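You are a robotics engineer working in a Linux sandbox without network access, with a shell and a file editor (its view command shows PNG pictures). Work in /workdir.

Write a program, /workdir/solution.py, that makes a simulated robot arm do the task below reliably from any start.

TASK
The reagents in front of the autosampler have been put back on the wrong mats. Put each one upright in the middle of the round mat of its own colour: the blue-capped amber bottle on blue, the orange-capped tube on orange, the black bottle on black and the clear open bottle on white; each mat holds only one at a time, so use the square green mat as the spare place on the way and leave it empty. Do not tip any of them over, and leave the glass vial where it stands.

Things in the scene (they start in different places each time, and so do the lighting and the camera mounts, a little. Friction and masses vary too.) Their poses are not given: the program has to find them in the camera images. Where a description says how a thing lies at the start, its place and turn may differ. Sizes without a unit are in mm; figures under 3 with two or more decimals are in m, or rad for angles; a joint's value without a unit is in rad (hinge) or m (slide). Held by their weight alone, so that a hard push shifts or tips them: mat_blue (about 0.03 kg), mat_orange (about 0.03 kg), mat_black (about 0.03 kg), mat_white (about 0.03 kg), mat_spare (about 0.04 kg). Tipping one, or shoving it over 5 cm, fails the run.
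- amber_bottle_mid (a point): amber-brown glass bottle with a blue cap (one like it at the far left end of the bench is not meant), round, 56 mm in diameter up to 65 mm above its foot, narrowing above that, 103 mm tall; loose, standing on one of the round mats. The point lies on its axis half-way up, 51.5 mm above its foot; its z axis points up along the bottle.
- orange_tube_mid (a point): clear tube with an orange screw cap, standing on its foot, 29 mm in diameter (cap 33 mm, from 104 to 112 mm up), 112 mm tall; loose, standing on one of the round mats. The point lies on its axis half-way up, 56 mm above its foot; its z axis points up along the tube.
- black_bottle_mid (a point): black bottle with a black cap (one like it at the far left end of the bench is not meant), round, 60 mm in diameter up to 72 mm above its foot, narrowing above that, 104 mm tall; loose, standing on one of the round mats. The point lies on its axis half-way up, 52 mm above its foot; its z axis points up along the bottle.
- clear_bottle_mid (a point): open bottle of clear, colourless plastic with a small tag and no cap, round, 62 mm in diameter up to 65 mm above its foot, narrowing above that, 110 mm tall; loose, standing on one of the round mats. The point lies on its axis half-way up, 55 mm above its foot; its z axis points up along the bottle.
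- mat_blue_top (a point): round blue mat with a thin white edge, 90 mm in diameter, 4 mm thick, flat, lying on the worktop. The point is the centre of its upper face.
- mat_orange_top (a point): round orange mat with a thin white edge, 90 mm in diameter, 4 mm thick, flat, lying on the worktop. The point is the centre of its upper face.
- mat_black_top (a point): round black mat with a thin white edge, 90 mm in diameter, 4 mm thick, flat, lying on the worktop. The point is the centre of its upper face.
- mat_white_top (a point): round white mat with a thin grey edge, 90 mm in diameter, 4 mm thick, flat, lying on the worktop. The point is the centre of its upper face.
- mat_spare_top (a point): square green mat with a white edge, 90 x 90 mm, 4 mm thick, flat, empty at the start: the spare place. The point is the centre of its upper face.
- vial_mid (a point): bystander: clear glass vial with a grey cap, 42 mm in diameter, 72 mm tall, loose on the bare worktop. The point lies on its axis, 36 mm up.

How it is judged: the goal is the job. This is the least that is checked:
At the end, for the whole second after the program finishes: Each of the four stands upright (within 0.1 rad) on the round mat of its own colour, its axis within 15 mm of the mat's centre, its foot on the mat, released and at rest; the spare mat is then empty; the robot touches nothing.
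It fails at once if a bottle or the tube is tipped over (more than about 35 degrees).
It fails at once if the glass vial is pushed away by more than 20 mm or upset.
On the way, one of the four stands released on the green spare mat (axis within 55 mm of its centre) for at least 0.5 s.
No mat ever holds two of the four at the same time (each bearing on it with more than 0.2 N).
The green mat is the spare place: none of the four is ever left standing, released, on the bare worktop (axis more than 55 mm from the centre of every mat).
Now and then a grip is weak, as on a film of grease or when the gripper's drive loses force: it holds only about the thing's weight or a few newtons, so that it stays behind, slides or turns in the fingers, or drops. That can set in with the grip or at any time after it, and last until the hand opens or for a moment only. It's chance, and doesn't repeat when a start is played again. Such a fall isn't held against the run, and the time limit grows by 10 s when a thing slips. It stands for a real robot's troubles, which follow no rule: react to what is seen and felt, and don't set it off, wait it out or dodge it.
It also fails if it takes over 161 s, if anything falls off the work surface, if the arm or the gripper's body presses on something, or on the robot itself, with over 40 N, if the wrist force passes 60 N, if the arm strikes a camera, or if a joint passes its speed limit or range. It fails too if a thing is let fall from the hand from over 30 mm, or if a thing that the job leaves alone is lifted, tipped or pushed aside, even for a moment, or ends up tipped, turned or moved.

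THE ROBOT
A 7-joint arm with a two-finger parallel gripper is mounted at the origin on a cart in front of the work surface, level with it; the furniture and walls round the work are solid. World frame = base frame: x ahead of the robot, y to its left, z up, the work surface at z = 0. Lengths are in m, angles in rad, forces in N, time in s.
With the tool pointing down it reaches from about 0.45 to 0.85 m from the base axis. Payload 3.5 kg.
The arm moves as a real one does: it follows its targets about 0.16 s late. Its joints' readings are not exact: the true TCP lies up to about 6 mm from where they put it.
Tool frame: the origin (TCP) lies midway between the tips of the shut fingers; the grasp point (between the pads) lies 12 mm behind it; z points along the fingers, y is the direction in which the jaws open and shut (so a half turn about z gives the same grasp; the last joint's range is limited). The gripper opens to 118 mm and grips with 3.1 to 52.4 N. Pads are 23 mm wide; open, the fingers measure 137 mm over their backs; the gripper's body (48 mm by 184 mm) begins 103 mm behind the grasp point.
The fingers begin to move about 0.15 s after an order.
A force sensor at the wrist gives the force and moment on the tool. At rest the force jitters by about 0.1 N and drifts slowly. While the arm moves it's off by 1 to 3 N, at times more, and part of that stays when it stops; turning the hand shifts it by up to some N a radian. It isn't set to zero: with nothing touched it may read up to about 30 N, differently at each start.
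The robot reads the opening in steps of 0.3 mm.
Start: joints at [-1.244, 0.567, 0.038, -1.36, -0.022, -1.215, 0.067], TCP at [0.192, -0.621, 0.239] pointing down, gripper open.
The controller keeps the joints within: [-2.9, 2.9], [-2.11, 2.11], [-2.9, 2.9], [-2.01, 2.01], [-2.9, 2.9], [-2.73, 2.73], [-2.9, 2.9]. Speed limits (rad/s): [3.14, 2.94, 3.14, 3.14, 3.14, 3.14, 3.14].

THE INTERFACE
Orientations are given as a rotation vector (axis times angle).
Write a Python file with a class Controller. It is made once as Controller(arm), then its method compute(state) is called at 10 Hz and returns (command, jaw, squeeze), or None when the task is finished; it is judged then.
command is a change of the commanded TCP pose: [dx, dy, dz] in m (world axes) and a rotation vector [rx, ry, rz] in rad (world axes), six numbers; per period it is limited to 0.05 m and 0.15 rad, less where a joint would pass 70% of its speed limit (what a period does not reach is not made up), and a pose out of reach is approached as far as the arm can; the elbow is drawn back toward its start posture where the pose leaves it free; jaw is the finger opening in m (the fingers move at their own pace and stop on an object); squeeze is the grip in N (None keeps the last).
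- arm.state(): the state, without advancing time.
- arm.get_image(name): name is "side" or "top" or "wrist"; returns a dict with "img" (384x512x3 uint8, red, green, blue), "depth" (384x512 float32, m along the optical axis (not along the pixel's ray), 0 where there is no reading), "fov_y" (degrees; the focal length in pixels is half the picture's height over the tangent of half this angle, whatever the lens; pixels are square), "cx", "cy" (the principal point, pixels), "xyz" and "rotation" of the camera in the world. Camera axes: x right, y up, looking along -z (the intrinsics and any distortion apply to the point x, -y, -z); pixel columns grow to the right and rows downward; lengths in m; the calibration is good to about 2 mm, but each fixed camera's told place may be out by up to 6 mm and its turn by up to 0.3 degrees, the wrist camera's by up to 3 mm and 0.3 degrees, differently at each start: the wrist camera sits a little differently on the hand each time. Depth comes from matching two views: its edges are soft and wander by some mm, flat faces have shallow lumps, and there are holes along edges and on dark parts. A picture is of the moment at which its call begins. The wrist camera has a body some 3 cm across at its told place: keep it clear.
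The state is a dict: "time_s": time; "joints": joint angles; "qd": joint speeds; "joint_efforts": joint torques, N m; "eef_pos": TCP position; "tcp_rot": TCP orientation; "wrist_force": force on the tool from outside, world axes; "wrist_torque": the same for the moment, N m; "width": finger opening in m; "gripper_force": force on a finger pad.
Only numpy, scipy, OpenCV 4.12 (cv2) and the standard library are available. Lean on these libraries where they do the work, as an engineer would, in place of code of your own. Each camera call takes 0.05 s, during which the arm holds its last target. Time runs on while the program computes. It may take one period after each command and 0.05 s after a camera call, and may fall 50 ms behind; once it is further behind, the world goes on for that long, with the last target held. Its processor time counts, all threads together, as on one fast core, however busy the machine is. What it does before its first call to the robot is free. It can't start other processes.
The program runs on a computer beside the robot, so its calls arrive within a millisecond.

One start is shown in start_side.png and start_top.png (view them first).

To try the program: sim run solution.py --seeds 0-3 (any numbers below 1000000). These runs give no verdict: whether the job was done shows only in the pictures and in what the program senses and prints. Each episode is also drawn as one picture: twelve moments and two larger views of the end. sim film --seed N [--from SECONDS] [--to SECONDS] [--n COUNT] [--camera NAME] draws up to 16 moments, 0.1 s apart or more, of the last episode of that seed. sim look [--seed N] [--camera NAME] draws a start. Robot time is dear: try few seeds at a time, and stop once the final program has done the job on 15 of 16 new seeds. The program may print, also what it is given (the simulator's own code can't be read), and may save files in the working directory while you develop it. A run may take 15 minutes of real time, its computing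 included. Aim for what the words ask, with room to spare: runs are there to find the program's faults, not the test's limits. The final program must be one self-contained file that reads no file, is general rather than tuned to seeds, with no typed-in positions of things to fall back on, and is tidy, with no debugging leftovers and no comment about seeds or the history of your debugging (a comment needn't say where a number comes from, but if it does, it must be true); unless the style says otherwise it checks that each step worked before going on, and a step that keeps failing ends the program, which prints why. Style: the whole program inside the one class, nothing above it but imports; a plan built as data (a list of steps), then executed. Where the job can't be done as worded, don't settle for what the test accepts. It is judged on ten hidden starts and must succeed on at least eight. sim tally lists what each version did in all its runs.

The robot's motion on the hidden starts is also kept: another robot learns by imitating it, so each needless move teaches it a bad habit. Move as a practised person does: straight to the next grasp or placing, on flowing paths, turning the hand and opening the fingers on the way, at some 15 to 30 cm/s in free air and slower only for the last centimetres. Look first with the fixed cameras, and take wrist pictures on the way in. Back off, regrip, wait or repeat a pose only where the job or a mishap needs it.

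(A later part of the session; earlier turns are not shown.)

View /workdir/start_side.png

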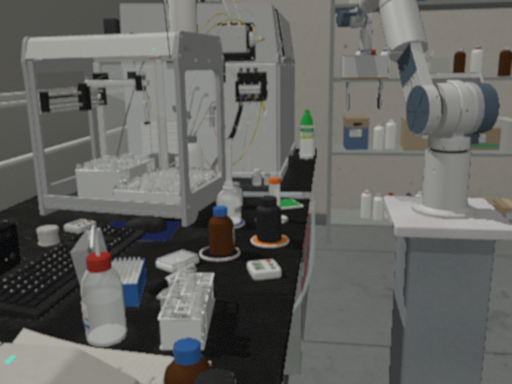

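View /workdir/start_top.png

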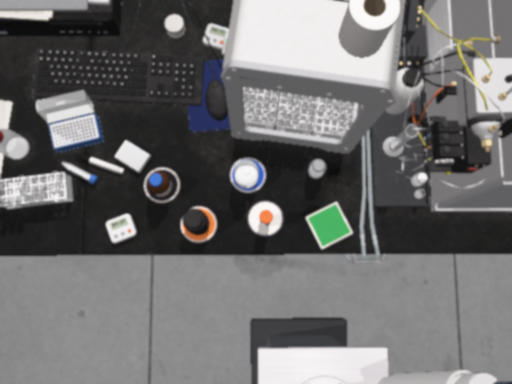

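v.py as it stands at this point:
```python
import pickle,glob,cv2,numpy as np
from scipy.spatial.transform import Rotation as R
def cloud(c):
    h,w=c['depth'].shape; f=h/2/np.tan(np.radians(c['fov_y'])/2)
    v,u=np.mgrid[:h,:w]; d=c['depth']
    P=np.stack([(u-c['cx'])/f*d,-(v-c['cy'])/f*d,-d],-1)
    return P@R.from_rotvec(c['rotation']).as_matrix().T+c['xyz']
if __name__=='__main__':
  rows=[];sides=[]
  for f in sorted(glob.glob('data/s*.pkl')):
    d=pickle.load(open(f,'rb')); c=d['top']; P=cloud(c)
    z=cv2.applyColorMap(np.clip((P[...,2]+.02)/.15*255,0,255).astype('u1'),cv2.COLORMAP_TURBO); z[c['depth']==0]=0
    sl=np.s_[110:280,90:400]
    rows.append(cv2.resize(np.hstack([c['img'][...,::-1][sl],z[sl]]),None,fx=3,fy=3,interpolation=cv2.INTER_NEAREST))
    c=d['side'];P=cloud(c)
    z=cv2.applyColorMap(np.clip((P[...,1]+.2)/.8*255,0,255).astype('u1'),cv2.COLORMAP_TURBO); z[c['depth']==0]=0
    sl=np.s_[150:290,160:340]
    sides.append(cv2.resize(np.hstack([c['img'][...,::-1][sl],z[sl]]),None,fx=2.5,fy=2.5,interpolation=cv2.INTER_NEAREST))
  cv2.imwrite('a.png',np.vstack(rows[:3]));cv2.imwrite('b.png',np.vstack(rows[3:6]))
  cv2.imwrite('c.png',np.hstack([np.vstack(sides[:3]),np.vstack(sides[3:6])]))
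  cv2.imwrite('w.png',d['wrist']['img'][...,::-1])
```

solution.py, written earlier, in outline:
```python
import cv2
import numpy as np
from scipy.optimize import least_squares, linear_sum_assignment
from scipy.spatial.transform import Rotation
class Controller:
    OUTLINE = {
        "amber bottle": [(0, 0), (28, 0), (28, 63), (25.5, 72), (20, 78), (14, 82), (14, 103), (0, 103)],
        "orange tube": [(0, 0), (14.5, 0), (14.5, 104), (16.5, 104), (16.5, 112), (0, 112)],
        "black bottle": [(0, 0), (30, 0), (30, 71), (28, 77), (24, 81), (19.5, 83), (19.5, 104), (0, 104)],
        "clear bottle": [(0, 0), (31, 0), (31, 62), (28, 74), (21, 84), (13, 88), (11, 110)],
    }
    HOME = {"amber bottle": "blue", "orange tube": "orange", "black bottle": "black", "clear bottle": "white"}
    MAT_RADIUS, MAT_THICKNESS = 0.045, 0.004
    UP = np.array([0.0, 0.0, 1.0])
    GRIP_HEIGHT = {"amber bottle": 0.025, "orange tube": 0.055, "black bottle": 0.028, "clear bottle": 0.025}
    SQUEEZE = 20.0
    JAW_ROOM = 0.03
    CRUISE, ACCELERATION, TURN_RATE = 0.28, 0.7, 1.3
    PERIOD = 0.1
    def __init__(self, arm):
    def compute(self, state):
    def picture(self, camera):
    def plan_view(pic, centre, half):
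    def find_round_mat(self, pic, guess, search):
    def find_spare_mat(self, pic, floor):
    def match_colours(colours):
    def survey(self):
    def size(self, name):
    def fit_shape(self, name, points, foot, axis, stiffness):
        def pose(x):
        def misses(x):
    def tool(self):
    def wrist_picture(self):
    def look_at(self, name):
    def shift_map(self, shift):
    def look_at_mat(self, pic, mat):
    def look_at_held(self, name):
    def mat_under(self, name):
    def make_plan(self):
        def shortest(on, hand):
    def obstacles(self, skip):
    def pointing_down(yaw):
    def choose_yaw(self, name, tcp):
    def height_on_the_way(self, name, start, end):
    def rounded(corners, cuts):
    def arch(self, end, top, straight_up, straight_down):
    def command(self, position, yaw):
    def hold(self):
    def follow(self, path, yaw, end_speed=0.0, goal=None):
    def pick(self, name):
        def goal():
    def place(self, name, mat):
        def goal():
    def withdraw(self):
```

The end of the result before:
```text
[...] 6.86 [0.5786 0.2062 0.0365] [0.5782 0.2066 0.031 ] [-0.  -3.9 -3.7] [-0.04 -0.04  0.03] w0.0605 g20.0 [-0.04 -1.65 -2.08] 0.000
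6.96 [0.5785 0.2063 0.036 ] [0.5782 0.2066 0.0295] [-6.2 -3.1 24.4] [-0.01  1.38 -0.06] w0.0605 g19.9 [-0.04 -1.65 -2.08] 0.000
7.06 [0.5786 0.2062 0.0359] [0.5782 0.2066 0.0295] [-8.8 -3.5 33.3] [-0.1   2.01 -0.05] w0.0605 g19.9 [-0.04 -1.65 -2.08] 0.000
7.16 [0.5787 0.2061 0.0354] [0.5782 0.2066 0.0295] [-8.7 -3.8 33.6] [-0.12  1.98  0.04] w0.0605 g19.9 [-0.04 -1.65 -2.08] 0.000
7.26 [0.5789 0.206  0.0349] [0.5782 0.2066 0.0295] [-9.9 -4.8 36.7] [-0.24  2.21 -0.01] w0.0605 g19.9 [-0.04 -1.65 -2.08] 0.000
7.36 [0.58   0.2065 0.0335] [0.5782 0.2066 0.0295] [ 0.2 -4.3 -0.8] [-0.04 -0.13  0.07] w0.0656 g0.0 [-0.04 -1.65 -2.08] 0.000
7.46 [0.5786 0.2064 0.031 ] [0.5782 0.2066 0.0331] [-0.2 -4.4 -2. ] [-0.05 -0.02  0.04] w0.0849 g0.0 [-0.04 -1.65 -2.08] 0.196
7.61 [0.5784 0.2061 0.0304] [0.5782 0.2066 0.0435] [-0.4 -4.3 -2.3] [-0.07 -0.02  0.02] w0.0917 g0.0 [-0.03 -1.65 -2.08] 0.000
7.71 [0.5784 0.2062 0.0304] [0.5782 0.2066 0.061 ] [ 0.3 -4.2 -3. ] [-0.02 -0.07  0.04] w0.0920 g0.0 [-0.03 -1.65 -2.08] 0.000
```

```bash
cd /workdir; cat > t2.py <<'E'
from v import *
from solution import Controller
from scipy.spatial import cKDTree,ConvexHull
class A:
    def get_image(s,n): return s.d[n]
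res=[]
for f in sorted(glob.glob('data/s*.pkl')):
    c=Controller(A());c.arm.d=pickle.load(open(f,'rb'));c.survey()
    hull=ConvexHull(np.array(list(c.mats.values()))[:,:2]).equations
    def cost(name,on,mat,offs):
        c.feet={n:c.mats[m] for n,m in on.items()};P=c.obstacles(name);P=P[(P[:,2]>c.floor+.04)&(P[:,2]<.135)];T=cKDTree(P[:,:2])
        a,b=c.mats[on[name]][:2],c.mats[mat][:2];t=np.linspace(0,1,40)[:,None];n=(b-a)[::-1]*[1,-1]/np.linalg.norm(b-a)
        best=0
        for d in offs:
          for e in offs:
            p=a+t*(b-a)+n*(3*t*(1-t)**2*d+3*t*t*(1-t)*e)
            if (p@hull[:,:2].T+hull[:,2]).max()<.01 and T.query(p)[0].min()>c.size(name)[0]+.026: return 0
        return 1
    on0={n:c.mat_under(n) for n in c.feet}
    def best(on,offs):
        astray=[n for n in on if on[n]!=c.HOME[n]]
        mv=[(n,c.HOME[n]) for n in astray if c.HOME[n] not in on.values()] or [(n,'green') for n in astray]
        return min([cost(n,on,m,offs)+best({**on,n:m},offs) for n,m in mv],default=0)
    res.append((best(on0,[0]),best(on0,np.arange(-.15,.151,.03))))
print(res,np.mean(res,0))
E
python3 t2.py
```

```text
[(0, 0), (2, 2), (2, 2), (1, 1), (1, 1), (2, 1), (2, 0), (2, 1), (3, 1), (3, 2), (1, 1), (1, 0), (2, 2), (0, 0), (3, 2), (2, 1), (1, 1), (2, 1), (2, 1), (2, 1)] [1.7  1.05]
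```

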